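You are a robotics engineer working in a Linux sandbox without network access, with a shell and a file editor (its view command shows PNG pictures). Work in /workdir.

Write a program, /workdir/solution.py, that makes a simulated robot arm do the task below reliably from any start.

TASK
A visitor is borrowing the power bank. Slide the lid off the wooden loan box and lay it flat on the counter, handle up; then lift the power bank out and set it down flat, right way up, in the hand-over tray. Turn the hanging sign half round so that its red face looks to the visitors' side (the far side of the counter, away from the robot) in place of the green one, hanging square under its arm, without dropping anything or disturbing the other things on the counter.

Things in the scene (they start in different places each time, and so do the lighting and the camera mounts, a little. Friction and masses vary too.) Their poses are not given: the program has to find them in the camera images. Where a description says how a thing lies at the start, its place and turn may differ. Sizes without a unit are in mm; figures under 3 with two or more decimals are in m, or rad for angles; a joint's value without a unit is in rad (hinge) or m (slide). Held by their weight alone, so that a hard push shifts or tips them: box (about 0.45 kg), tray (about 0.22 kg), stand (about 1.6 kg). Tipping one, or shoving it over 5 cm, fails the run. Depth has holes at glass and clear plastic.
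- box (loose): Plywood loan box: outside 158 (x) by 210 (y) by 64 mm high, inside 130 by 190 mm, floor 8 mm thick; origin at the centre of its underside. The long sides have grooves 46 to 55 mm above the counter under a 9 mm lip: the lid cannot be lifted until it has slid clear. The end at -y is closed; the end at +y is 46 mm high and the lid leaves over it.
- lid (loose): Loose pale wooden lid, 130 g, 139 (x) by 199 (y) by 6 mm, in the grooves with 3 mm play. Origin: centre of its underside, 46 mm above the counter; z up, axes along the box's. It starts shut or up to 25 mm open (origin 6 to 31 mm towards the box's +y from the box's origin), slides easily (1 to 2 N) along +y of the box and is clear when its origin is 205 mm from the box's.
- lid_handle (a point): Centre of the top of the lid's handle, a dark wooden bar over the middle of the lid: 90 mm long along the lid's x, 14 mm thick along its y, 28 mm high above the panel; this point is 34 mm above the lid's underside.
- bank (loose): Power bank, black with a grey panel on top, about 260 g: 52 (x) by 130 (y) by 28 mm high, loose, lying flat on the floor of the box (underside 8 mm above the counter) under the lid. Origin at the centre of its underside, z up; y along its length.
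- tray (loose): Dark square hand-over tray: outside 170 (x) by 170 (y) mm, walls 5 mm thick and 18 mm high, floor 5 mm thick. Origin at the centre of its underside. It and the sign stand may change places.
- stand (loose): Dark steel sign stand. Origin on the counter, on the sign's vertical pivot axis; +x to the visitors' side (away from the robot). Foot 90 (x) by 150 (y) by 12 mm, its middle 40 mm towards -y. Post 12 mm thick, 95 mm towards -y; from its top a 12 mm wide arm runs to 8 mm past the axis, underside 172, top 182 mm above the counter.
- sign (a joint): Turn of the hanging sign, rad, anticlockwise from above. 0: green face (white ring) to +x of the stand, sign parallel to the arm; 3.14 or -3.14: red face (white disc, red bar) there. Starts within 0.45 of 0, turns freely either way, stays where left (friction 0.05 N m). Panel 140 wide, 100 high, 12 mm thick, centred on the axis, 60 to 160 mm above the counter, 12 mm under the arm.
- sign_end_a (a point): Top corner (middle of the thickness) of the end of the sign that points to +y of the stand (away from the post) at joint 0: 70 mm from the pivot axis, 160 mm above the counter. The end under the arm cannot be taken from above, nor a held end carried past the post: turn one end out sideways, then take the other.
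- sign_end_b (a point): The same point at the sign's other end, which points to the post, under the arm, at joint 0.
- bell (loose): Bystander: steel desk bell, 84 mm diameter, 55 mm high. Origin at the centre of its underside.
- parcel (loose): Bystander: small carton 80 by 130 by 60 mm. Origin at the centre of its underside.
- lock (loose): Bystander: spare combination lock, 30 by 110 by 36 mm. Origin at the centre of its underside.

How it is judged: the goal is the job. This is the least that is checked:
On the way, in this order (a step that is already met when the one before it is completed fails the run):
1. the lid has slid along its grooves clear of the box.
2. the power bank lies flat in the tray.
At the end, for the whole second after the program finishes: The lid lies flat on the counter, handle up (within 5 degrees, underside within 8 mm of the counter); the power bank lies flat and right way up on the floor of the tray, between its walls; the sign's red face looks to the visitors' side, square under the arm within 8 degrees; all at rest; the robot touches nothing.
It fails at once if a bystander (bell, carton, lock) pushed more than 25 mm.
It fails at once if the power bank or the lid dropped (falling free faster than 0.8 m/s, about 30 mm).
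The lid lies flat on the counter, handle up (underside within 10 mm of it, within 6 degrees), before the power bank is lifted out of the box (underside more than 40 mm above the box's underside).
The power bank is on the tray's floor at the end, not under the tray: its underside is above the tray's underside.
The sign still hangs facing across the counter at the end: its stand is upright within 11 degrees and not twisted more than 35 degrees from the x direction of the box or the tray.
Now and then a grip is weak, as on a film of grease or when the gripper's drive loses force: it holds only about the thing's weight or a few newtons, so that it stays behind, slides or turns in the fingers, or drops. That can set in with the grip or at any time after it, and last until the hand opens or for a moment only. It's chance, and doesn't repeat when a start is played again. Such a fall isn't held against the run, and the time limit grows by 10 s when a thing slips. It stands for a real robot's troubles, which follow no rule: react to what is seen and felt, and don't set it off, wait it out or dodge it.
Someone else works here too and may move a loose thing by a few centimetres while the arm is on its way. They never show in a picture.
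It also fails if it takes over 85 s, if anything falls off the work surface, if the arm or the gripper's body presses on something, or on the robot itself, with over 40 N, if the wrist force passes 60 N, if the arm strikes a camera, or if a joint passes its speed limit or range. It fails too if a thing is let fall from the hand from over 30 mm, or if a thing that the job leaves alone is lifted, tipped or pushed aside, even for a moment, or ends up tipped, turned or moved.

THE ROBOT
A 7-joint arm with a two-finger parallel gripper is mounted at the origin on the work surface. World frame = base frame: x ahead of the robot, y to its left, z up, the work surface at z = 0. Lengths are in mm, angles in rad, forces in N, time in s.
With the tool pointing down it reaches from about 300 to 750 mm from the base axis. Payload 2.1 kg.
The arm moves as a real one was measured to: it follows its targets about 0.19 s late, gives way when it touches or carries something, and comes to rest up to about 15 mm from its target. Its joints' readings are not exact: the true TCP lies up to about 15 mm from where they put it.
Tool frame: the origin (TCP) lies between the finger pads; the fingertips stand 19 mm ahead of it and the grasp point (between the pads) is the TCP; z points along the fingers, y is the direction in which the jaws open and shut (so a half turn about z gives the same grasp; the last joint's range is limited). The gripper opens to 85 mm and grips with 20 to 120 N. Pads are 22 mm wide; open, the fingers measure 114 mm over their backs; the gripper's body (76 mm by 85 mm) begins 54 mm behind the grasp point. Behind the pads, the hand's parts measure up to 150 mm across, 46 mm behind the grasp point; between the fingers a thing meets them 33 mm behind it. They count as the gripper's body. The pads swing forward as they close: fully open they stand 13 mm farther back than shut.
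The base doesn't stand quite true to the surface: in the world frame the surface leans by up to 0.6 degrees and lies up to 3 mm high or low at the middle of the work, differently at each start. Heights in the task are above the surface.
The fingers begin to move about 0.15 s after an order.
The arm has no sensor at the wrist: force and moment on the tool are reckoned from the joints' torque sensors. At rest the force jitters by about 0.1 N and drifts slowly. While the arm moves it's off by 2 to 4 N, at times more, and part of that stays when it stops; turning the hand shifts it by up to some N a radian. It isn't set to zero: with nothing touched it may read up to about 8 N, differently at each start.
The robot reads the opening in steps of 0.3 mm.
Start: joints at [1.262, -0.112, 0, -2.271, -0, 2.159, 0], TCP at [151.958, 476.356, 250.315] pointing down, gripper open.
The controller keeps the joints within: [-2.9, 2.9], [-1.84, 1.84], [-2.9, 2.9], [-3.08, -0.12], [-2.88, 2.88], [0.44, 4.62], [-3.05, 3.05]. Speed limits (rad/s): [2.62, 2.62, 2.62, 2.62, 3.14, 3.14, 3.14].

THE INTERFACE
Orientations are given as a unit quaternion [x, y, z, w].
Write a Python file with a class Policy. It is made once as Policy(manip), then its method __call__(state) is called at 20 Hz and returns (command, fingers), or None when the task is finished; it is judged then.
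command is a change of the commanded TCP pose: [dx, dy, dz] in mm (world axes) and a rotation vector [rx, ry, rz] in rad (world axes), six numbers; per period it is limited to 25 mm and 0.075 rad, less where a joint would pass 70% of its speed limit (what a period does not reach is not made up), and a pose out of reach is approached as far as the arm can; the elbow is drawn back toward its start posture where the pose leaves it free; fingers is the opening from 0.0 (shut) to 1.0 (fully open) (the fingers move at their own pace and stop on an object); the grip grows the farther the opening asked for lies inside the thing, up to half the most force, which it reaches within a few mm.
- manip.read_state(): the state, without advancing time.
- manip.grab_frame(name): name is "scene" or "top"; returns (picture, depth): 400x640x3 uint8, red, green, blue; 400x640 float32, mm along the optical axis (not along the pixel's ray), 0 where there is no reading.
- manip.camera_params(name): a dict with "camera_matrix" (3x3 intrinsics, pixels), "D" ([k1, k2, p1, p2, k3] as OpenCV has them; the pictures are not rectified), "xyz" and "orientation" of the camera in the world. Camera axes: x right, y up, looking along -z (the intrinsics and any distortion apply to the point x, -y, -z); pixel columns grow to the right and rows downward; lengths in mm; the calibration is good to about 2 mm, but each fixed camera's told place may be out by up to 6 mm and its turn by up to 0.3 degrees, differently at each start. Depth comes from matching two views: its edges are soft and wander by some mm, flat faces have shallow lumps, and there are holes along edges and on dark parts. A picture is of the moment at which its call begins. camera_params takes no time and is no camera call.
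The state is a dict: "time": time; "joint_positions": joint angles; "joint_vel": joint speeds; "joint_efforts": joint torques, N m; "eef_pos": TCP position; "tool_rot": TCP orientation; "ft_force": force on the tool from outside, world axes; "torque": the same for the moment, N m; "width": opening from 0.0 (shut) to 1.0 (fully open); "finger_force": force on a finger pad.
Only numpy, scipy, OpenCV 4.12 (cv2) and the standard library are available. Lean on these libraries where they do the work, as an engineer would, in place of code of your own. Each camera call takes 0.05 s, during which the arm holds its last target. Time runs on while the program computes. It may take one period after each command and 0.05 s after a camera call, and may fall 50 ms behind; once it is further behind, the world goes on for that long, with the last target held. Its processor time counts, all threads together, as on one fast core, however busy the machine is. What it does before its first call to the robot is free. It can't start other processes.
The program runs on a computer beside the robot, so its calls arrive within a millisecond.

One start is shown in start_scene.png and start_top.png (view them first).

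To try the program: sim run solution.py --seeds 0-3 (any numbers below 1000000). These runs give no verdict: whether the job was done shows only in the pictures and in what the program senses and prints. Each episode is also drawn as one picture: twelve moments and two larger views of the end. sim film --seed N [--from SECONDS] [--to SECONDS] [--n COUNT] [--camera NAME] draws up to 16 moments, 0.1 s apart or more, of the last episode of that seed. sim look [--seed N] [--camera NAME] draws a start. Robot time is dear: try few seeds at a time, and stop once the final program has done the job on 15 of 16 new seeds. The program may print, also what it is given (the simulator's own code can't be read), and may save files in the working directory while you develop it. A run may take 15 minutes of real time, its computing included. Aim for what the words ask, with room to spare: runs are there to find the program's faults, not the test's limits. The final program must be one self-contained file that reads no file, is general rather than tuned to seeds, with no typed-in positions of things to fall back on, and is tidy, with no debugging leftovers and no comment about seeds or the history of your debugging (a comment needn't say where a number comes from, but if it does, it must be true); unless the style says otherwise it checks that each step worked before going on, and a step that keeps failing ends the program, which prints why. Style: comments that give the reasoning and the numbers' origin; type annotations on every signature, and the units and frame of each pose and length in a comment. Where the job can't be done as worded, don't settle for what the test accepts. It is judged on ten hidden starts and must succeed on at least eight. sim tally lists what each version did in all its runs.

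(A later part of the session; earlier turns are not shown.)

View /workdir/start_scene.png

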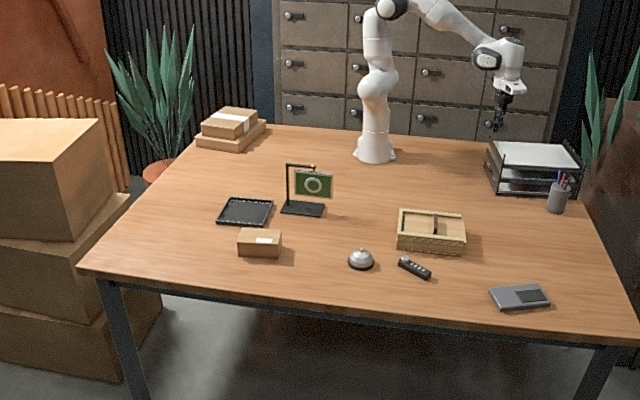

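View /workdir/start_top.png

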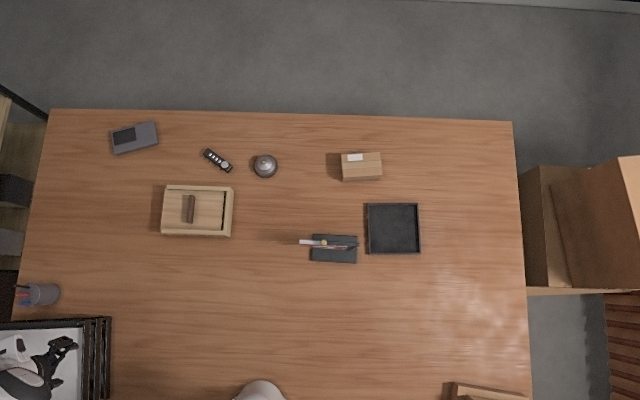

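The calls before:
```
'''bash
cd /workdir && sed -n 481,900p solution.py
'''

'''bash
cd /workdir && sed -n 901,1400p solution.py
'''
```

```text

def shows_red(view: View, sign: Array) -> bool:
    """Whether the face of the sign (pose, counter frame) seen in a view is the red one."""
    face = view.camera.cover(prism(to_counter(sign, corners(6, 62)), 68, 152))
    red, green, _ = view.picture[face].T
    # The counter behind it has about 1.4 times as much red as green.
    return np.count_nonzero(red > 1.7 * green) > np.count_nonzero(green > 1.15 * red)


# ---------------------------------------------------------------------------- the arm

PERIOD = 0.05  # s
FULL_OPENING = 85.0  # mm
TURN_SPEED = 1.25  # rad/s, leaving room under the 1.5 rad/s that a command allows
TRAVEL_SPEED = 380.0  # mm/s
SINK_SPEED = 230.0  # mm/s; a descent at full speed was measured to overshoot by 12 mm
TOUCH_SPEED = 20.0  # mm/s; meeting the counter at this speed was measured to peak near 20 N
POINTING_DOWN = Rotation.from_rotvec([np.pi, 0, 0])
# How much each of the last targets (oldest first) shows in the arm's pose; smoothed from a
# fit to logged moves.
RESPONSE = np.array([0.03, 0.08, 0.14, 0.19, 0.21, 0.18, 0.12, 0.05, 0.0])
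MAX_TRIM = np.repeat([25.0, 0.08], 3)  # mm and rad; the arm rests up to 15 mm off


def tip_reach(opening: float) -> float:
    """How far (mm) the fingertips stand ahead of the TCP at an opening (mm).

    The pads swing on an arc, from 19 mm when shut to 6 mm when fully open.
    """
    return 19 - 13 * (opening / FULL_OPENING) ** 2.5


class Arm:
    """Moves the hand along paths in the counter frame, fingers down.

    Joint friction was measured to leave the hand about 6 mm and 1 degree off its target,
    so the targets are trimmed by the shortfall that the joints' readings show.
    """

    def __init__(self, state: dict, slope: Array) -> None:
        self.state = state
        self.level = levelling(slope)  # world -> counter
        self.error = np.zeros(3)  # mm: where the TCP is, less where the readings put it
        self.opening = FULL_OPENING  # mm, as ordered
        self.gripping = False  # from the order to grip until the release
        self.held_width = 0.0  # mm of the thing in the hand; 0 when there is none
        self.forces: deque[Array] = deque([state["ft_force"]] * 8, maxlen=8)
        self._sent = self._reading()
        self._trims = deque(np.zeros((len(RESPONSE), 6)), len(RESPONSE))  # mm and rad
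        self._targets: deque[Array] = deque(maxlen=len(RESPONSE))  # hand poses as read
        self._yaw = 0.0
        self.halt()

    def _reading(self) -> tuple[Array, Rotation]:
        """The TCP's position (mm) and rotation in the counter frame, by the readings."""
        return (self.level.apply(self.state["eef_pos"] - WORK_CENTRE) + WORK_CENTRE,
                self.level * Rotation.from_quat(self.state["tool_rot"]))

    @property
    def pose(self) -> Array:
        """Where the hand is; its yaw runs on past a half turn, as the wrist does."""
        position, rotation = self._reading()
        axis = rotation.apply([1, 0, 0])
        yaw = self._yaw + wrap(np.arctan2(axis[1], axis[0]) - self._yaw)
        return np.r_[position + self.error, yaw]

    @property
    def target(self) -> Array:
        """The hand's pose at the end of the path sent so far."""
        return self._targets[-1] + np.r_[self.error, 0]

    @property
    def width(self) -> float:
        """The opening (mm) as read."""
        return self.state["width"] * FULL_OPENING

    @property
    def jolt(self) -> float:
        """How far (N) the force has jumped within 0.4 s. Only a jump tells of a contact,
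        because the reckoned force drifts by several N in motion."""
        return float(np.linalg.norm(self.forces[-1] - np.median(list(self.forces)[:3], axis=0)))

    @property
    def grip_is_weak(self) -> bool:
        """Whether a pad presses with far less than the 60 N of a sound grip."""
        return self.state["finger_force"] < 15

    def hull(self) -> Array:
        """Corners (mm, counter frame) of a solid round the fingers and the gripper."""
        x, y, z, yaw = self.pose
        pose = np.array([x, y, yaw])
        tips = corners(70 if self.held_width else 20, self.width / 2 + 24)
        return np.vstack([prism(to_counter(pose, tips), z - 35, z),
                          prism(to_counter(pose, corners(48, 85)), z + 40, z + 200)])

    def nearest_yaw(self, yaw: float, xy: Array, sweep: float = 0.0) -> float:
        """The equivalent grasp yaw nearest the present one that the wrist can reach at xy
        (mm, counter frame), with room to turn on by sweep (rad)."""
        options = yaw + np.pi * np.arange(-3, 4)
        # Pointing down, the last joint (range 3.05) is the hand's bearing less its yaw.
        last_joint = np.arctan2(xy[1], xy[0]) - options
        excess = np.maximum(np.abs([last_joint, last_joint - sweep]).max(0) - 2.7, 0)
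        return float(options[np.argmin(np.abs(options - self.target[3]) + 100 * excess)])

    def halt(self) -> None:
        """Make the present pose the target, dropping what the arm has yet to follow."""
        self._targets.extend([self.pose - np.r_[self.error, 0]] * self._targets.maxlen)

    def step(self, target: Array) -> Steps:
        """One period towards a hand pose."""
        self._targets.append(target - np.r_[self.error, 0])
        self._yaw = target[3]
        due = RESPONSE @ self._targets  # where an arm without friction would be by now
        position, rotation = self._reading()
        due_rotation = Rotation.from_rotvec([0, 0, due[3]]) * POINTING_DOWN
        miss = np.r_[due[:3] - position, (due_rotation * rotation.inv()).as_rotvec()]
        # The part of the trim that has not shown yet is not asked for a second time. At
        # speed the miss is mostly the lag model's error, so the trim is then held back.
        shortfall = miss + RESPONSE @ self._trims
        speed = np.linalg.norm(self._targets[-1][:3] - due[:3]) / 0.22  # RESPONSE's mean lag, s
        trim = self._trims[-1] + 0.45 / (1 + (speed / 110) ** 2) * (shortfall - self._trims[-1])
        trim = np.clip(trim, -MAX_TRIM, MAX_TRIM)
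        self._trims.append(trim)
        wanted = (Rotation.from_rotvec(trim[3:]) * Rotation.from_rotvec([0, 0, target[3]])
                  * POINTING_DOWN)
        shift = self._targets[-1][:3] + trim[:3] - self._sent[0]
        turn = (wanted * self._sent[1].inv()).as_rotvec()
        shift *= 24.5 / max(np.linalg.norm(shift), 24.5)
        turn *= 0.074 / max(np.linalg.norm(turn), 0.074)
        self._sent = self._sent[0] + shift, Rotation.from_rotvec(turn) * self._sent[1]
        yield self.level.inv().apply([shift, turn]).ravel(), self.opening / FULL_OPENING
        self.forces.append(self.state["ft_force"])
        if self.held_width and self.width < self.held_width - 6:
            self.held_width = 0.0
            self.halt()
            raise Setback("it slipped out of the fingers")

    def wait(self, seconds: float) -> Steps:
        """Hold the target."""
        for _ in range(round(seconds / PERIOD)):
            yield from self.step(self.target)

    def settle(self, tolerance: float = 1.5) -> Steps:
        """Hold the target for up to 1 s, until the hand is within a tolerance (mm) of it.

        A turn counts as the way it moves a corner of the lid, 120 mm out.
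        """
        for _ in range(20):
            miss = self.pose - self.target
            if np.linalg.norm(miss[:3]) < tolerance and abs(miss[3]) * 120 < tolerance:
                return
            yield from self.step(self.target)

    def path(self, poses: Iterable[Array], speed: float) -> Array:
        """One hand pose per period through the given ones, at a speed (mm/s)."""
        knots = np.vstack([self.target, *poses])
        legs = np.diff(knots, axis=0)
        spans = np.max([np.linalg.norm(legs[:, :3], axis=1) / speed, -legs[:, 2] / SINK_SPEED,
                        np.abs(legs[:, 3]) / TURN_SPEED], axis=0)
        times = np.r_[0, np.cumsum(spans + 1e-6)]
        # A running mean ramps the speed up and down and rounds the corners.
        window = 9 if speed > 150 else 5
        ticks = np.arange(1 - window // 2, times[-1] / PERIOD + window // 2 + 1) * PERIOD
        track = np.stack([np.interp(ticks, times, column) for column in knots.T], 1)
        return ndimage.uniform_filter1d(track, window, axis=0, mode="nearest")

    def move(self, *poses: Array, speed: float = TRAVEL_SPEED, bump: float = 15.0) -> Steps:
        """Move through hand poses; stop at a jolt of more than bump (N)."""
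        for pose in self.path(poses, speed):
            yield from self.step(pose)
            if self.jolt > bump:
                self.halt()
                raise Setback("the hand bumped into something")

    def rise(self, height: float, speed: float = TRAVEL_SPEED) -> Steps:
        """Move straight up to a height (mm) of the TCP, if the hand is lower."""
        x, y, z, yaw = self.target
        if z < height:
            for pose in self.path([np.array([x, y, height, yaw])], speed):
                yield from self.step(pose)

    def touch_down(self, expected: float, doubt: float, force: float = 8.0) -> Steps:
        """Lower until something bears the hand with a force (N); return the TCP's height.

        Contact is expected at a TCP height (mm), give or take a doubt (mm).
        """
        x, y, z, yaw = self.target
        free = np.median(self.forces, axis=0)[2]  # measured to rise by up to 5 N in a descent
        approach = self.path([np.array([x, y, min(z, expected + doubt), yaw])], 70)
        creep = np.arange(approach[-1, 2], expected - doubt - 15, -TOUCH_SPEED * PERIOD)
        for height in np.r_[approach[:-2, 2], creep[1:]]:
            yield from self.step(np.array([x, y, height, yaw]))
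            if self.forces[-1][2] - free > force:
                self.halt()
                return self.pose[2]
        raise Setback("nothing was felt under the hand")

    def set_down(self, expected: float) -> Steps:
        """Lay the held thing down and let go; return the hand's pose there.

        expected is the TCP's height (mm) when the thing lies flat.
        """
        touched = yield from self.touch_down(expected, 12)
        if touched > expected + 10:
            # It has slid or turned in the fingers. Eased to about 15 N (the grip was
            # measured to grow by 25 N per mm), they let the surface right it.
            self.opening = self.held_width - 0.6
            yield from self.wait(0.3)
            touched = yield from self.touch_down(expected, touched - expected, 14)
        yield from self.wait(0.1)
        pose = self.pose
        yield from self.release()
        return pose

    def slide(self, end: Array) -> Steps:
        """Draw a thing along its guides to a hand pose, giving way up and down to them."""
        free = np.median(self.forces, axis=0)[2]
        give = 0.0  # mm
        for pose in self.path([end], 85):
            yield from self.step(pose + [0, 0, give, 0])
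            # The force's noise in motion is about 2 N; lifting an end of the box takes 3.5 N.
            push = self.forces[-1][2] - free
            give += 0.1 * (push - np.clip(push, -2, 3))
            if self.jolt > 20:
                self.halt()
                raise Setback("the lid jammed")

    def creep(self, goal: Array, direction: Array) -> Steps:
        """Advance along a level unit direction until the hand is read at a hand pose, then
        back off; return the farthest pose. Slowly, because a push cannot be taken back."""
        advance = np.r_[direction, 0, 0]
        farthest = self.pose
        for _ in range(40):
            ahead = (goal - self.target) @ advance
            yield from self.step(self.target + min(ahead, 12 * PERIOD) * advance)
            # The hand was measured to run on for about two periods after the order to stop.
            run_on, farthest = 2 * (self.pose - farthest) @ advance, self.pose
            if (goal - farthest) @ advance < run_on + 0.7:
                break
        for _ in range(5):
            yield from self.step(goal - 10 * advance)
            farthest = max(farthest, self.pose, key=advance.dot)
        return farthest

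    def grip(self, width: float) -> Steps:
        """Shut the fingers on a thing of a width (mm) and check that they hold it."""
        self.gripping = True
        # At their own pace the pads strike the thing downwards, read as nearly 60 N.
        for opening in np.arange(min(self.width, width + 30), width - 4, -70 * PERIOD):
            self.opening = opening
            yield from self.step(self.target)
        self.opening = 0.0
        yield from self.wait(0.15)  # the fingers' delay
        for _ in range(30):
            before = self.width
            yield from self.wait(0.1)
            if abs(before - self.width) < 0.5:
                break
        yield from self.wait(0.1)
        if abs(self.width - width) > 6:
            raise Setback(f"the fingers closed to {self.width:.0f} mm, not {width:.0f} mm")
        self.held_width = width

    def release(self) -> Steps:
        """Open the fingers 8 mm each way."""
        self.gripping, self.held_width = False, 0.0
        self.opening = min(self.width + 16, FULL_OPENING)
        yield from self.wait(0.4)


# ---------------------------------------------------------------------------- planning

Sights = list[tuple[Array, float]]  # centres and radii (mm, counter) that a look has to show

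TRAVEL_HEIGHT = 245.0  # mm of the TCP: the fingertips pass 36 mm over the stand
# Height (mm) of a carried thing's underside: low, as it may fall, but 40 mm over the box's
# walls, so that it still passes them if it has slid or turned in the fingers.
CARRY_HEIGHT = 104.0
# Places (mm, counter) where the hand may wait: well within reach, and ahead of the robot.
WAYPOINTS = CELL_XY[::8, ::8][(within(340, 680) & (CELL_XY[..., 0] > 280))[::8, ::8]]


def viewpoint(camera: Camera, hand: Array, sights: Sights) -> Array:
    """The place (mm, counter) nearest a hand pose where the arm hides none of the sights
    from the top camera, or else as little of them as it can."""
    # The arm as a chain of balls, sized from the pictures: fingers, gripper and wrist
    # above the TCP, then the forearm, which bulges to the left, back to the elbow. Columns:
    # share of the TCP's distance from the base; leftward offset, height and radius (mm).
    z = hand[2]
    share, left, height, radius = np.array([
        (1, 0, z, 50), (1, 0, z + 70, 70), (1, 0, z + 180, 85), (1, 0, z + 340, 60),
        (0.82, 0, z + 270, 65), (0.82, 85, z + 270, 65), (0.6, 75, 0.7 * z + 385, 70),
        (0.4, 20, 0.35 * z + 515, 80), (0.15, 0, 650, 85)]).T
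    leftward = WAYPOINTS @ rot2(np.pi / 2).T / np.linalg.norm(WAYPOINTS, axis=1, keepdims=True)
    balls = WAYPOINTS[:, None] * share[:, None] + leftward[:, None] * left[:, None]
    spread = camera.origin[2] / (camera.origin[2] - height)
    shadows = camera.origin[:2] + (balls - camera.origin[:2]) * spread[:, None]
    clear = np.min([np.linalg.norm(shadows - centre, axis=-1) - radius * spread - size
                    for centre, size in sights], axis=(0, 2))
    detour = np.linalg.norm(WAYPOINTS - hand[:2], axis=1)
    return WAYPOINTS[np.argmin(detour - 20 * np.minimum(clear, 0))]


def stand_points(stand: Array, angle: float) -> Array:
    """Points (mm, counter) along the stand's arm and along its sign, turned by angle (rad)."""
    along = np.c_[np.zeros(9), np.linspace(-1, 1, 9)]
    return np.vstack([to_counter(stand, along * 54 - [0, 47]),
                      to_counter(stand + [0, 0, angle], along * 70)])


def way_round(start: Array, end: Array, obstacle: Array) -> Optional[Array]:
    """Points of a low way from start to end past an obstacle's points (all mm, counter),
    or None if there is none within reach."""
    # Hand and power bank sweep 70 mm about the TCP, and the stand may be moved a few cm.
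    berth = 125.0
    ring = np.array([rot2(bearing)[:, 0] for bearing in np.arange(16) * np.pi / 8])
    zone = cv2.convexHull((obstacle[:, None] + berth * ring).reshape(-1, 2).astype(np.float32))

    def depth(point: Array) -> float:
        return cv2.pointPolygonTest(zone, tuple(point), True)

    def gate(point: Array) -> Array:
        """The point, or where to leave the zone if it lies inside."""
        exits = point + (depth(point) + 5) * ring
        return min(exits, key=depth) if depth(point) > -1 else point

    if max(map(depth, np.linspace(start, end, 40))) < max(depth(start), depth(end), 0) + 3:
        return np.array([start, end])
    # A string drawn tight round the zone and both ends gives the way on either side.
    points = np.vstack([gate(start), gate(end), zone[:, 0]])
    loop = list(ConvexHull(points).vertices)
    if 0 not in loop or 1 not in loop:
        return None
    loop = loop[loop.index(0):] + loop[:loop.index(0)] + [0]
    sides = points[loop[:loop.index(1) + 1]], points[loop[loop.index(1):]][::-1]
    ways = [np.vstack([start, side, end]) for side in sides if IN_REACH[cell_of(side[1:-1])].all()]

    def cost(way: Array) -> float:
        """Length (mm), plus a toll for the visitors' side, where other things lie."""
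        return np.linalg.norm(np.diff(way, axis=0), axis=1).sum() + way[1:-1, 0].mean()

    return min(ways, key=cost, default=None)


def lid_place(clutter: Array, lid: Array, start: Array) -> Array:
    """Centre (mm, counter) of a bare patch near start with room to turn the lid round.

    clutter maps what is in the way; it includes the lid itself, at the pose it had.
    """
    own = (np.abs(to_local(lid, CELL_XY)) < [62, 108]).all(-1)  # short of the box's walls
    room = ndimage.distance_transform_edt(~clutter | own) * CELL
    # The lid's corners are 121 mm from its centre; up to 40 mm more is worth a detour.
    cost = np.linalg.norm(CELL_XY - start, axis=-1) - 4 * np.minimum(room, 161)
    on_the_way = room[cell_of((CELL_XY + start) / 2)]
    usable = within(360, 700) & (room > 131) & (on_the_way > min(room[cell_of(start)], 131) - 8)
    if not usable.any():
        raise StepFailed("there is no room on the counter for the lid")
    return CELL_XY[usable][np.argmin(cost[usable])]


def hand_room(bank: Array, obstacle: Array) -> float:
    """Gap (mm) to an obstacle's points from the power bank at a pose and the hand on it."""
    local = np.abs(to_local(bank, obstacle))
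    return min(np.linalg.norm(np.maximum(local - half_size, 0), axis=1).min()
               for half_size in ((26, 65), (70, 40)))  # power bank, opened gripper


def bank_place(tray: Array, yaw: float, obstacle: Array) -> Array:
    """Pose for the power bank in the tray: central and turned little from the hand's yaw,
    unless the stand (points in mm, counter) is too near for the hand."""
    def merit(pose: Array) -> float:
        return (min(hand_room(pose, obstacle), 35) - 0.2 * np.linalg.norm(pose[:2] - tray[:2])
                - 5 * abs(wrap(pose[2] + np.pi / 2 - yaw, np.pi)))

    # Opened, the fingers reach 49 mm from the middle; the walls are at 80 mm.
    return max((np.r_[tray[:2] + shift * rot2(tray[2] + turn)[:, 0], tray[2] + turn]
                for turn in (0, np.pi / 2) for shift in (0, -20, 20)), key=merit)


# ----------------------------------------------------------------------------- the job

ATTEMPTS = 6  # per step; the sign usually takes two or three
HANDLE_WIDTH = 14.0  # mm
BANK_WIDTH = 52.0  # mm
LID_CLEAR = 205.0  # mm from the box's origin to the lid's
LID_GRIP = 6 + 4 + tip_reach(0)  # mm from the underside up to the TCP: tips 4 mm off the panel
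BANK_GRIP = 10 + tip_reach(BANK_WIDTH)  # the same for the power bank: tips 10 mm off the floor
PUSH_RADIUS = 52.0  # mm from the sign's pivot: the 22 mm pads end 7 mm short of its end
PUSH_OFFSET = 20.5  # mm from the sign's middle to the TCP: half of its 12 mm, a finger's 14.5
PUSH_HEIGHT = 160 - 20 + tip_reach(0)  # mm of the TCP: tips 20 mm below the sign's top


class Job:
    """The three steps. Each looks, acts, and looks again until it sees that it is done."""

    survey: Survey  # the latest look of the top camera
    reference: View  # the scene camera's view at the same time
    obstacle: Array  # points (mm, counter) along the stand's arm and its sign, as last seen

    def __init__(self, manip: Any, state: dict) -> None:
        self.top, self.scene = Camera(manip, "top"), Camera(manip, "scene")
        self.arm = Arm(state, (self.top.slope + self.scene.slope) / 2)
        self.poses: dict[Shape, Array] = {}  # where box, tray and stand were last seen
        self.clutter = np.ones(MAP_SHAPE, bool)  # cells not known to be bare counter
        self.doubt = 10.0 ** 2 * np.eye(2)  # mm^2: covariance of the hand's sideways error
        self.learned_at = WORK_CENTRE[:2]  # mm, counter: where that error was last seen
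        self.side_step = 0.0  # mm across the power bank by which the next grasp is offset

    def run(self) -> Steps:
        """Do the whole job; raises StepFailed if a step cannot be done."""
        self.look()
        self.locate(TRAY)
        self.map_stand()
        yield from self.remove_lid()
        yield from self.hand_over_bank()
        yield from self.turn_sign()

    def report(self, message: Any) -> None:
        """Print a message with the time."""
        print(f"{self.arm.state['time']:.1f} s: {message}")
```

```text

    # ---- looking

    def look(self) -> None:
        """Take both cameras' views."""
        self.reference = self.scene.look()
        self.survey = Survey(self.top.look(2), self.arm.hull())
        # The shallow tray shows by its colour only; the opening removes specks of noise.
        taken = (self.survey.height > 12) | (self.survey.dark > 0.95)
        taken = ndimage.binary_opening(taken, np.ones((2, 2)))
        self.clutter = np.where(self.survey.seen, taken, self.clutter)

    def look_at(self, sights: Sights) -> Steps:
        """Take the empty hand up and out of the top camera's way, and look."""
        _, _, z, yaw = self.arm.target
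        yield from self.arm.rise(min(z + 40, TRAVEL_HEIGHT), 150)
        above = np.r_[self.arm.target[:2], TRAVEL_HEIGHT, yaw]
        aside = viewpoint(self.top, above, sights)
        yaw = self.arm.nearest_yaw(yaw, aside)
        yield from self.arm.move(above, np.r_[aside, TRAVEL_HEIGHT, yaw])
        yield from self.arm.settle(12)
        self.look()

    def make_out(self, shape: Shape, around: Array, radius: float, *passed: Shape) -> Steps:
        """Pose, underside's height (mm) and tilts (rad) of the lid or the power bank.

        It is expected within a radius of a point (mm, counter). Failing that it is sought
        everywhere, with the arm well away from there and from the things it has passed.
        """
        locate = self.locate_lid if shape is LID else self.locate_bank
        try:
            return locate(near(around, radius))
        except NotSeen as reason:
            self.report(f"{reason}; looking more widely")
        yield from self.look_at([(around, 200)] + [(self.poses[s][:2], 200) for s in passed])
        return locate(IN_REACH)

    def locate(self, shape: Shape) -> Array:
        """Pose of the box, tray or stand. Once seen, it is sought within 10 cm of there,
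        and taken to be still there while the arm hides it."""
        known = self.poses.get(shape)
        if known is None or not self.survey.hides(shape, known):
            region = within(REACH[0], REACH[1] + 30) if known is None else near(known[:2], 100)
            self.poses[shape] = self.survey.fit(shape, self.survey.match(shape, region, AHEAD))
        return self.poses[shape]

    def map_stand(self) -> None:
        """Renew the points to keep away from, if the stand is in sight."""
        stand = self.locate(STAND)
        if not self.survey.hides(STAND, stand):
            self.obstacle = stand_points(stand, self.survey.sign_angle(stand))

    def locate_lid(self, region: Array) -> tuple[Array, float, Array]:
        """Pose, underside's height (mm) and tilts (rad) of the lid."""
        pose = self.survey.match(LID, region, HALF_TURN)
        top, tilt = self.survey.top_face(pose, (55, 85))
        pose = self.survey.fit(LID, pose, top - 6)
        return pose, top - 6, tilt

    def locate_bank(self, region: Array) -> tuple[Array, float, Array]:
        """Pose, underside's height (mm) and tilts (rad) of the power bank."""
        pose = self.survey.match(BANK, region, HALF_TURN, 0.5)
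        top, tilt = self.survey.top_face(pose, (18, 55))
        panel = self.survey.fit(PANEL, pose, top - 28)

        def contrast(inner: Any, outer: Any) -> float:
            return (self.survey.brightness(panel, inner, top)
                    / self.survey.brightness(panel, outer, top))

        face = contrast(corners(8, 12), corners(22, 12))  # measured: over 2 when level
        lights = [contrast([(x, y) for x in (-9, -3, 3, 9)], [(-20, y), (20, y)])
                  for y in (60, -60)]
        # Two cues say to which side of the panel's centre the body's lies: the lights'
        # contrast, about 0.8 more at their end, and the depth's outline, about 6 mm off.
        side = np.sign((lights[0] - lights[1]) / 0.8 + to_local(panel, pose[:2])[1] / 6)
        if tilt[1] < 0.2:  # the panel is fitted as level; if steep, the depth's outline is better
            pose[:2] = to_counter(panel, [0, 6 * side])
        pose[2] = panel[2]
        if face < 1.4:
            raise NotSeen("cannot see the power bank lying right way up")
        return pose, top - 28, tilt

    def check_unmoved(self, shape: Shape, pose: Array, base: float = 0.0) -> None:
        """Raise a Setback if a thing, its underside at base (mm), has left its pose."""
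        outline = shape.outline()
        outline = outline + 12 * np.sign(outline - outline.mean(0))  # the cameras may disagree
        solid = prism(to_counter(pose, outline), base - 5, base + shape.blocks[-1].z[1] + 5)
        if not unmoved(self.reference, self.scene.look(), solid, self.arm.hull()):
            raise Setback(f"the {shape.name} has been moved")

    def learn(self, place: Array, directions: Array, surprise: Array) -> None:
        """Correct the hand's error, as a Kalman filter does, by how far a thing that it left
        at a place (mm, counter) lay from it: surprise (mm) along each row of directions."""
        # Arm (15 mm) and camera (6 mm, 0.3 degrees) together are not out by more than this.
        if np.linalg.norm(directions @ self.arm.error[:2] + surprise) > 28:
            return
        # The error was measured to change by about 0.6 % of the way between two places;
        # 1.5 mm is for the changed posture at the same place, and 1 mm for the camera's fit.
        drift = np.hypot(1.5, 0.006 * np.linalg.norm(place - self.learned_at))
        doubt = self.doubt + drift ** 2 * np.eye(2)
        gain = doubt @ directions.T @ np.linalg.inv(directions @ doubt @ directions.T
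                                                    + np.eye(len(directions)))
        self.arm.error[:2] += gain @ surprise
        self.doubt, self.learned_at = doubt - gain @ directions @ doubt, place

    # ---- moving

    def hover(self, xy: Array, z: float, yaw: float, opening: float) -> Steps:
        """Take the empty hand over everything to a pose, with an opening (mm)."""
        self.arm.opening = opening
        yield from self.arm.rise(TRAVEL_HEIGHT)
        yield from self.arm.move(np.r_[xy, TRAVEL_HEIGHT, yaw], np.r_[xy, z, yaw])
        yield from self.arm.settle(3)

    def carry(self, xy: Array, yaw: float) -> Steps:
        """Carry the power bank round the stand, staying low in case it should slip."""
        start = self.arm.target
        end = np.r_[xy, start[2], yaw]
        way = way_round(start[:2], xy, self.obstacle)
        if way is None:
            lift = np.array([0, 0, STAND_TOP + 30 - CARRY_HEIGHT, 0])
            yield from self.arm.move(start + lift, end + lift, end, speed=200)
        else:
            run = np.cumsum(np.linalg.norm(np.diff(way, axis=0), axis=1) + 1e-6)
            yaws = start[3] + (yaw - start[3]) * run / run[-1]
            yield from self.arm.move(*np.c_[way[1:], np.full(len(run), start[2]), yaws], speed=280)
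        yield from self.arm.settle(3)

    def recover(self, setback: Setback) -> Steps:
        """Leave the hand empty and free to rise, lowering what it still holds."""
        self.report(f"{setback}; looking again")
        self.arm.held_width = 0.0
        if self.arm.gripping:
            self.arm.opening = 0.0
            yield from self.arm.wait(0.5)  # empty fingers shut in this time
            if self.arm.width > 4:
                yield from self.arm.touch_down(LID_GRIP, 15)
            yield from self.arm.release()

    # ---- the lid

    def remove_lid(self) -> Steps:
        """Get the lid out of its grooves and flat on the counter."""
        around, radius = self.locate(BOX)[:2], 60.0
        taken = left = None
        for attempt in range(ATTEMPTS + 1):
            lid, base, tilt = yield from self.make_out(LID, around, radius, BOX)
            box = self.locate(BOX)
            if base < 5 and np.hypot(*tilt) < np.radians(3.5):
                # The fingers fit beside the power bank only once the hand's error is known,
                # so a lid that fell here by itself is laid once more, if time allows.
                placed = left is not None and abs(wrap(lid[2] - left[3], np.pi)) < 0.05
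                if placed:
                    self.learn_from_lid(taken, left, lid)
                if placed or attempt == ATTEMPTS or self.arm.state["time"] > 32:
                    self.report("the lid lies on the counter")
                    return
            if attempt == ATTEMPTS:
                break
            along = to_local(box, lid[:2])
            in_grooves = (abs(along[0]) < 25 and along[1] < LID_CLEAR and base > 36
                          and abs(wrap(lid[2] - box[2], np.pi)) < 0.2)
            if in_grooves:  # they hide the lid's sides, but also say where it is
                lid, base = np.r_[to_counter(box, [0, along[1]]), box[2]], GROOVE_HEIGHT
            left = None
            try:
                taken = yield from self.take_lid(box, lid, base, in_grooves)
                if in_grooves:
                    yield from self.slide_lid(box)
                else:
                    yield from self.arm.rise(CARRY_HEIGHT + LID_GRIP, 100)
                left = yield from self.lay_lid(lid)
            except Setback as setback:
                yield from self.recover(setback)
            around, radius = self.arm.pose[:2], 130.0
            yield from self.look_at([(box[:2], 130), (around, 100)])
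        raise StepFailed("the lid does not get flat on the counter")

    def take_lid(self, box: Array, lid: Array, base: float, in_grooves: bool) -> Steps:
        """Grip the handle of the lid, whose underside is at base (mm).

        Returns the lid's offset (mm, counter) from the hand, and the hand's yaw.
        """
        opening = 70.0  # mm: 28 mm each side of the handle, as the hand's error is unknown yet
        aim = lid[:2]
        if in_grooves:  # closing fingers draw the lid to them; they must not ram it shut
            aim = to_counter(box, [0, max(to_local(box, aim)[1], 18)])
        yaw = self.arm.nearest_yaw(lid[2], aim)
        on_panel = base + 6 + tip_reach(opening)
        yield from self.hover(aim, on_panel + 55, yaw, opening)
        self.check_unmoved(LID, lid, base)
        touched = yield from self.arm.touch_down(on_panel, 18)
        if touched > on_panel + 21:
            raise Setback("a finger landed on the handle")
        if in_grooves:
            self.arm.error[2] += on_panel - touched
        yield from self.arm.rise(self.arm.target[2] + base + LID_GRIP - on_panel, 60)
        yield from self.arm.grip(HANDLE_WIDTH)
        return np.r_[lid[:2] - self.arm.pose[:2], self.arm.pose[3]]

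    def slide_lid(self, box: Array) -> Steps:
        """Draw the held lid out of its grooves."""
        def draw_to(distance: float) -> Steps:
            travel = distance - to_local(box, self.arm.target[:2])[1]
            if travel > 5:
                along = np.r_[rot2(box[2])[:, 1], 0, 0]
                yield from self.arm.slide(self.arm.target + travel * along)

        # The grooves carry the lid up to here, so this is the last place to renew the grip.
        yield from draw_to(150)
        if self.arm.grip_is_weak:
            self.report("the grip on the lid is weak; gripping again")
            yield from self.arm.wait(0.3)  # for the lagging hand to stop
            yield from self.arm.release()
            yield from self.arm.grip(HANDLE_WIDTH)
        for _ in range(2):
            # Far enough for the lid's corners (121 mm) to swing past the box's end (105 mm).
            yield from draw_to(242)
            survey = Survey(self.top.look(), self.arm.hull())
            yaws = box[2] + np.arange(-2, 3) * YAW_STEP
            box = survey.fit(BOX, survey.match(BOX, near(box[:2], 60), yaws))
            if to_local(box, self.arm.target[:2])[1] > 234:
                return
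        raise Setback("the box follows the lid")

    def lay_lid(self, lid: Array) -> Steps:
        """Lay the held lid, last seen at a pose, on the counter; return the hand's pose there."""
        x, y, z, yaw = self.arm.target
        place = lid_place(self.clutter, lid, np.array([x, y]))
        # A quarter turn sets the jaws as the power bank needs them, and lets the lid's
        # place show the hand's error in both directions.
        turn = np.pi / 2 if yaw < 1 else -np.pi / 2
        yield from self.arm.move(np.r_[place, z, yaw + turn], speed=200)
        yield from self.arm.settle(3)
        return (yield from self.arm.set_down(LID_GRIP))

    def learn_from_lid(self, taken: Array, left: Array, lid: Array) -> None:
        """Learn the hand's error from what take_lid and lay_lid returned and the lid's pose."""
        # The jaws centred the lid across the handle, but along it the error e stayed in the
        # grip. With u and v the handle's direction when taken and when left:
        # lid = hand + e + ((offset - e) . u) v
        u, v = rot2(taken[2])[:, 0], rot2(left[3])[:, 0]
        seen = lid[:2] - left[:2] - (taken[:2] @ u) * v
        self.learn(lid[:2], np.eye(2), np.linalg.solve(np.eye(2) - np.outer(v, u), seen))

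    # ---- the power bank

    def hand_over_bank(self) -> Steps:
        """Get the power bank flat on the floor of the tray."""
        around, radius = self.poses[BOX][:2], 90.0
        left = None
        for attempt in range(ATTEMPTS + 1):
            bank, base, tilt = yield from self.make_out(BANK, around, radius, BOX, TRAY, STAND)
            tray = self.locate(TRAY)
            self.map_stand()
            # The rim would lift its middle by 6 mm, and tilt it by 14 degrees across or by
            # 5.7 degrees along. Lumps in the depth alone were seen to give 5 degrees across.
            inside = np.abs(to_local(tray, to_counter(bank, BANK.outline()))).max() < 83
            if inside and base < TRAY_FLOOR + 4 and (tilt < np.radians([9, 4])).all():
                if left is not None:  # the jaws centred it, so it shows the error across it
                    across = rot2(bank[2]).T[:1]
                    self.learn(bank[:2], across, across @ (bank[:2] - left[:2]))
                self.report("the power bank lies in the tray")
                return
            if attempt == ATTEMPTS:
                break
            left = None
            try:
                yield from self.take_bank(bank, base, tilt[1])
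                left = yield from self.lay_bank(tray)
            except Setback as setback:
                yield from self.recover(setback)
            around, radius = self.arm.pose[:2], 180.0
            yield from self.look_at([(around, 110), (self.poses[TRAY][:2], 110),
                                     (self.poses[STAND][:2], 110)])
        raise StepFailed("the power bank does not get flat in the tray")

    def take_bank(self, bank: Array, base: float, pitch: float) -> Steps:
        """Grip and lift the power bank, its underside at base (mm) and sloping by pitch (rad)."""
        if hand_room(bank, self.obstacle) < 12:
            raise StepFailed("the power bank lies too near the sign stand to be taken")
        in_box = to_local(self.locate(BOX), bank[:2])
        play = 12.0  # mm between each finger and the power bank
        if (np.abs(in_box) < [65, 95]).all():
            if base < BOX_FLOOR + 6:
                base = BOX_FLOOR
            # Share the narrower gap to a wall; a finger is 14.5 mm thick, more higher up.
            play = np.clip((65 - abs(in_box[0]) - BANK_WIDTH / 2 - 16) / 2, 6, play)
        aim = to_counter(bank, [self.side_step, 0])
        yaw = self.arm.nearest_yaw(bank[2] + np.pi / 2, aim)
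        yield from self.hover(aim, base + BANK_GRIP + 75, yaw, BANK_WIDTH + 2 * play)
        self.check_unmoved(BANK, bank, base)
        try:
            yield from self.arm.move(np.r_[aim, base + BANK_GRIP, yaw], speed=50, bump=9)
        except Setback:
            # The force does not tell which finger landed, so try either side in turn.
            self.side_step = -self.side_step if self.side_step > 0 else 4 - self.side_step
            raise
        yield from self.arm.settle(2)
        yield from self.arm.grip(BANK_WIDTH)
        yield from self.arm.rise(CARRY_HEIGHT + BANK_GRIP + 65 * np.sin(pitch), 100)
        yield from self.arm.settle(8)
        if self.arm.grip_is_weak:  # better put back here than dropped on the way
            raise Setback("the grip on the power bank is weak")

    def lay_bank(self, tray: Array) -> Steps:
        """Carry the held power bank to the tray and set it down; return the hand's pose there."""
        for _ in range(3):
            place = bank_place(tray, self.arm.target[3], self.obstacle)
            yield from self.carry(place[:2], self.arm.nearest_yaw(place[2] + np.pi / 2, place[:2]))
            try:
                self.check_unmoved(TRAY, tray)
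                break
            except Setback as setback:
                self.report(f"{setback}; looking again")
            aside = viewpoint(self.top, self.arm.target, [(tray[:2], 130)])
            yield from self.carry(aside, self.arm.target[3])
            self.look()
            tray = self.locate(TRAY)
        else:
            raise Setback("the tray does not stay put")
        on_floor = TRAY_FLOOR + BANK_GRIP
        left = yield from self.arm.set_down(on_floor)
        if abs(left[2] - on_floor) < 7:  # more than that is a slip, not the arm's error
            self.arm.error[2] += on_floor - left[2]
        return left

    # ---- the sign

    def turn_sign(self) -> Steps:
        """Push the sign round clockwise, one end and then the other, until it hangs square."""
        pushed = None
        for attempt in range(ATTEMPTS + 1):
            stand = self.locate(STAND)
            angle = self.read_sign(stand)
            if pushed is not None:
                self.learn_from_sign(stand, angle, *pushed)
            # The task allows 8 degrees. Aim well inside that, unless another push (about
            # 7 s) would run past the 85 s.
            off_square = abs(np.degrees(angle + np.pi))
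            if off_square < (3.5 if self.arm.state["time"] < 76 else 6.0):
                self.report(f"the sign is red, {off_square:.1f} degrees off square")
                return
            if attempt == ATTEMPTS:
                break
            # End a is pushed until end b is well out from the post; b does the rest.
            end, goal = (np.pi / 2, -2.1) if angle > -1.5 else (-np.pi / 2, -np.pi)
            pushed = None
            try:
                pushed = yield from self.push_sign(stand, end + angle, end + goal)
            except Setback as setback:
                yield from self.recover(setback)
            yield from self.look_at([(stand[:2], 125)])
        raise StepFailed("the sign does not come square with its red face out")

    def read_sign(self, stand: Array) -> float:
        """The sign's turn (rad): 0 with the green face out, -pi with the red one."""
        angle = self.survey.sign_angle(stand)
        # The face turned to the visitors tells the two ends apart; a sign that stands
        # more across than that is taken to be on its way round.
        if abs(angle) < 0.8:
            angle -= np.pi * shows_red(self.reference, stand + [0, 0, angle])
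        elif angle > 0:
            angle -= np.pi
        return angle

    def push_sign(self, stand: Array, start: float, goal: float) -> Steps:
        """Push an end of the sign from one bearing to another (rad, stand's frame).

        Returns the hand's farthest pose and the direction (counter) of the push there.
        """
        sense = np.sign(goal - start)
        # The jaws' axis follows the arc, so the hand's narrow side faces the pivot's knob.
        yaw = self.arm.nearest_yaw(stand[2] + start, stand[:2], goal - start)

        def behind(bearing: float, gap: float) -> Array:
            local = rot2(bearing) @ [PUSH_RADIUS, -sense * (PUSH_OFFSET + gap)]
            return np.r_[to_counter(stand, local), PUSH_HEIGHT, yaw + bearing - start]

        entry = behind(start, 14)
        yield from self.hover(entry[:2], STAND_TOP + 30, yaw, 0.0)
        self.check_unmoved(STAND, stand)
        yield from self.arm.move(entry, speed=70, bump=7)
        # The arc stops 7 mm short, which is as far as the arm was seen to overshoot.
        bearings = np.arange(start, goal - sense * 7 / PUSH_RADIUS, sense * 0.05)
        yield from self.arm.move(*(behind(bearing, 0) for bearing in bearings), behind(goal, 7),
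                                 speed=55, bump=9)
        direction = sense * rot2(stand[2] + goal)[:, 1]
        hand = yield from self.arm.creep(behind(goal, 0), direction)
        return hand, direction

    def learn_from_sign(self, stand: Array, angle: float, hand: Array, direction: Array) -> None:
        """Learn the hand's error along a push from the turn (rad) that the sign was left at."""
        normal = rot2(stand[2] + angle)[:, 0]
        normal *= np.sign(normal @ direction)
        if normal @ direction > np.cos(0.3):  # otherwise the finger was not touching it
            self.learn(stand[:2], normal[None], normal[None] @ (stand[:2] - hand[:2]) - PUSH_OFFSET)


class Policy:
    """Runs the job, one command per call."""

    def __init__(self, manip: Any) -> None:
        self.job = Job(manip, manip.read_state())
        self.steps = self.job.run()

    def __call__(self, state: dict) -> Optional[Command]:
        """The next command (mm and rad, world axes; opening 0 to 1), or None at the end."""
        self.job.arm.state = state
        try:
            return next(self.steps)
        except StopIteration:
            self.job.report("done")
        except (StepFailed, Setback) as failure:
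            self.job.report(f"giving up: {failure}")
        return None
```

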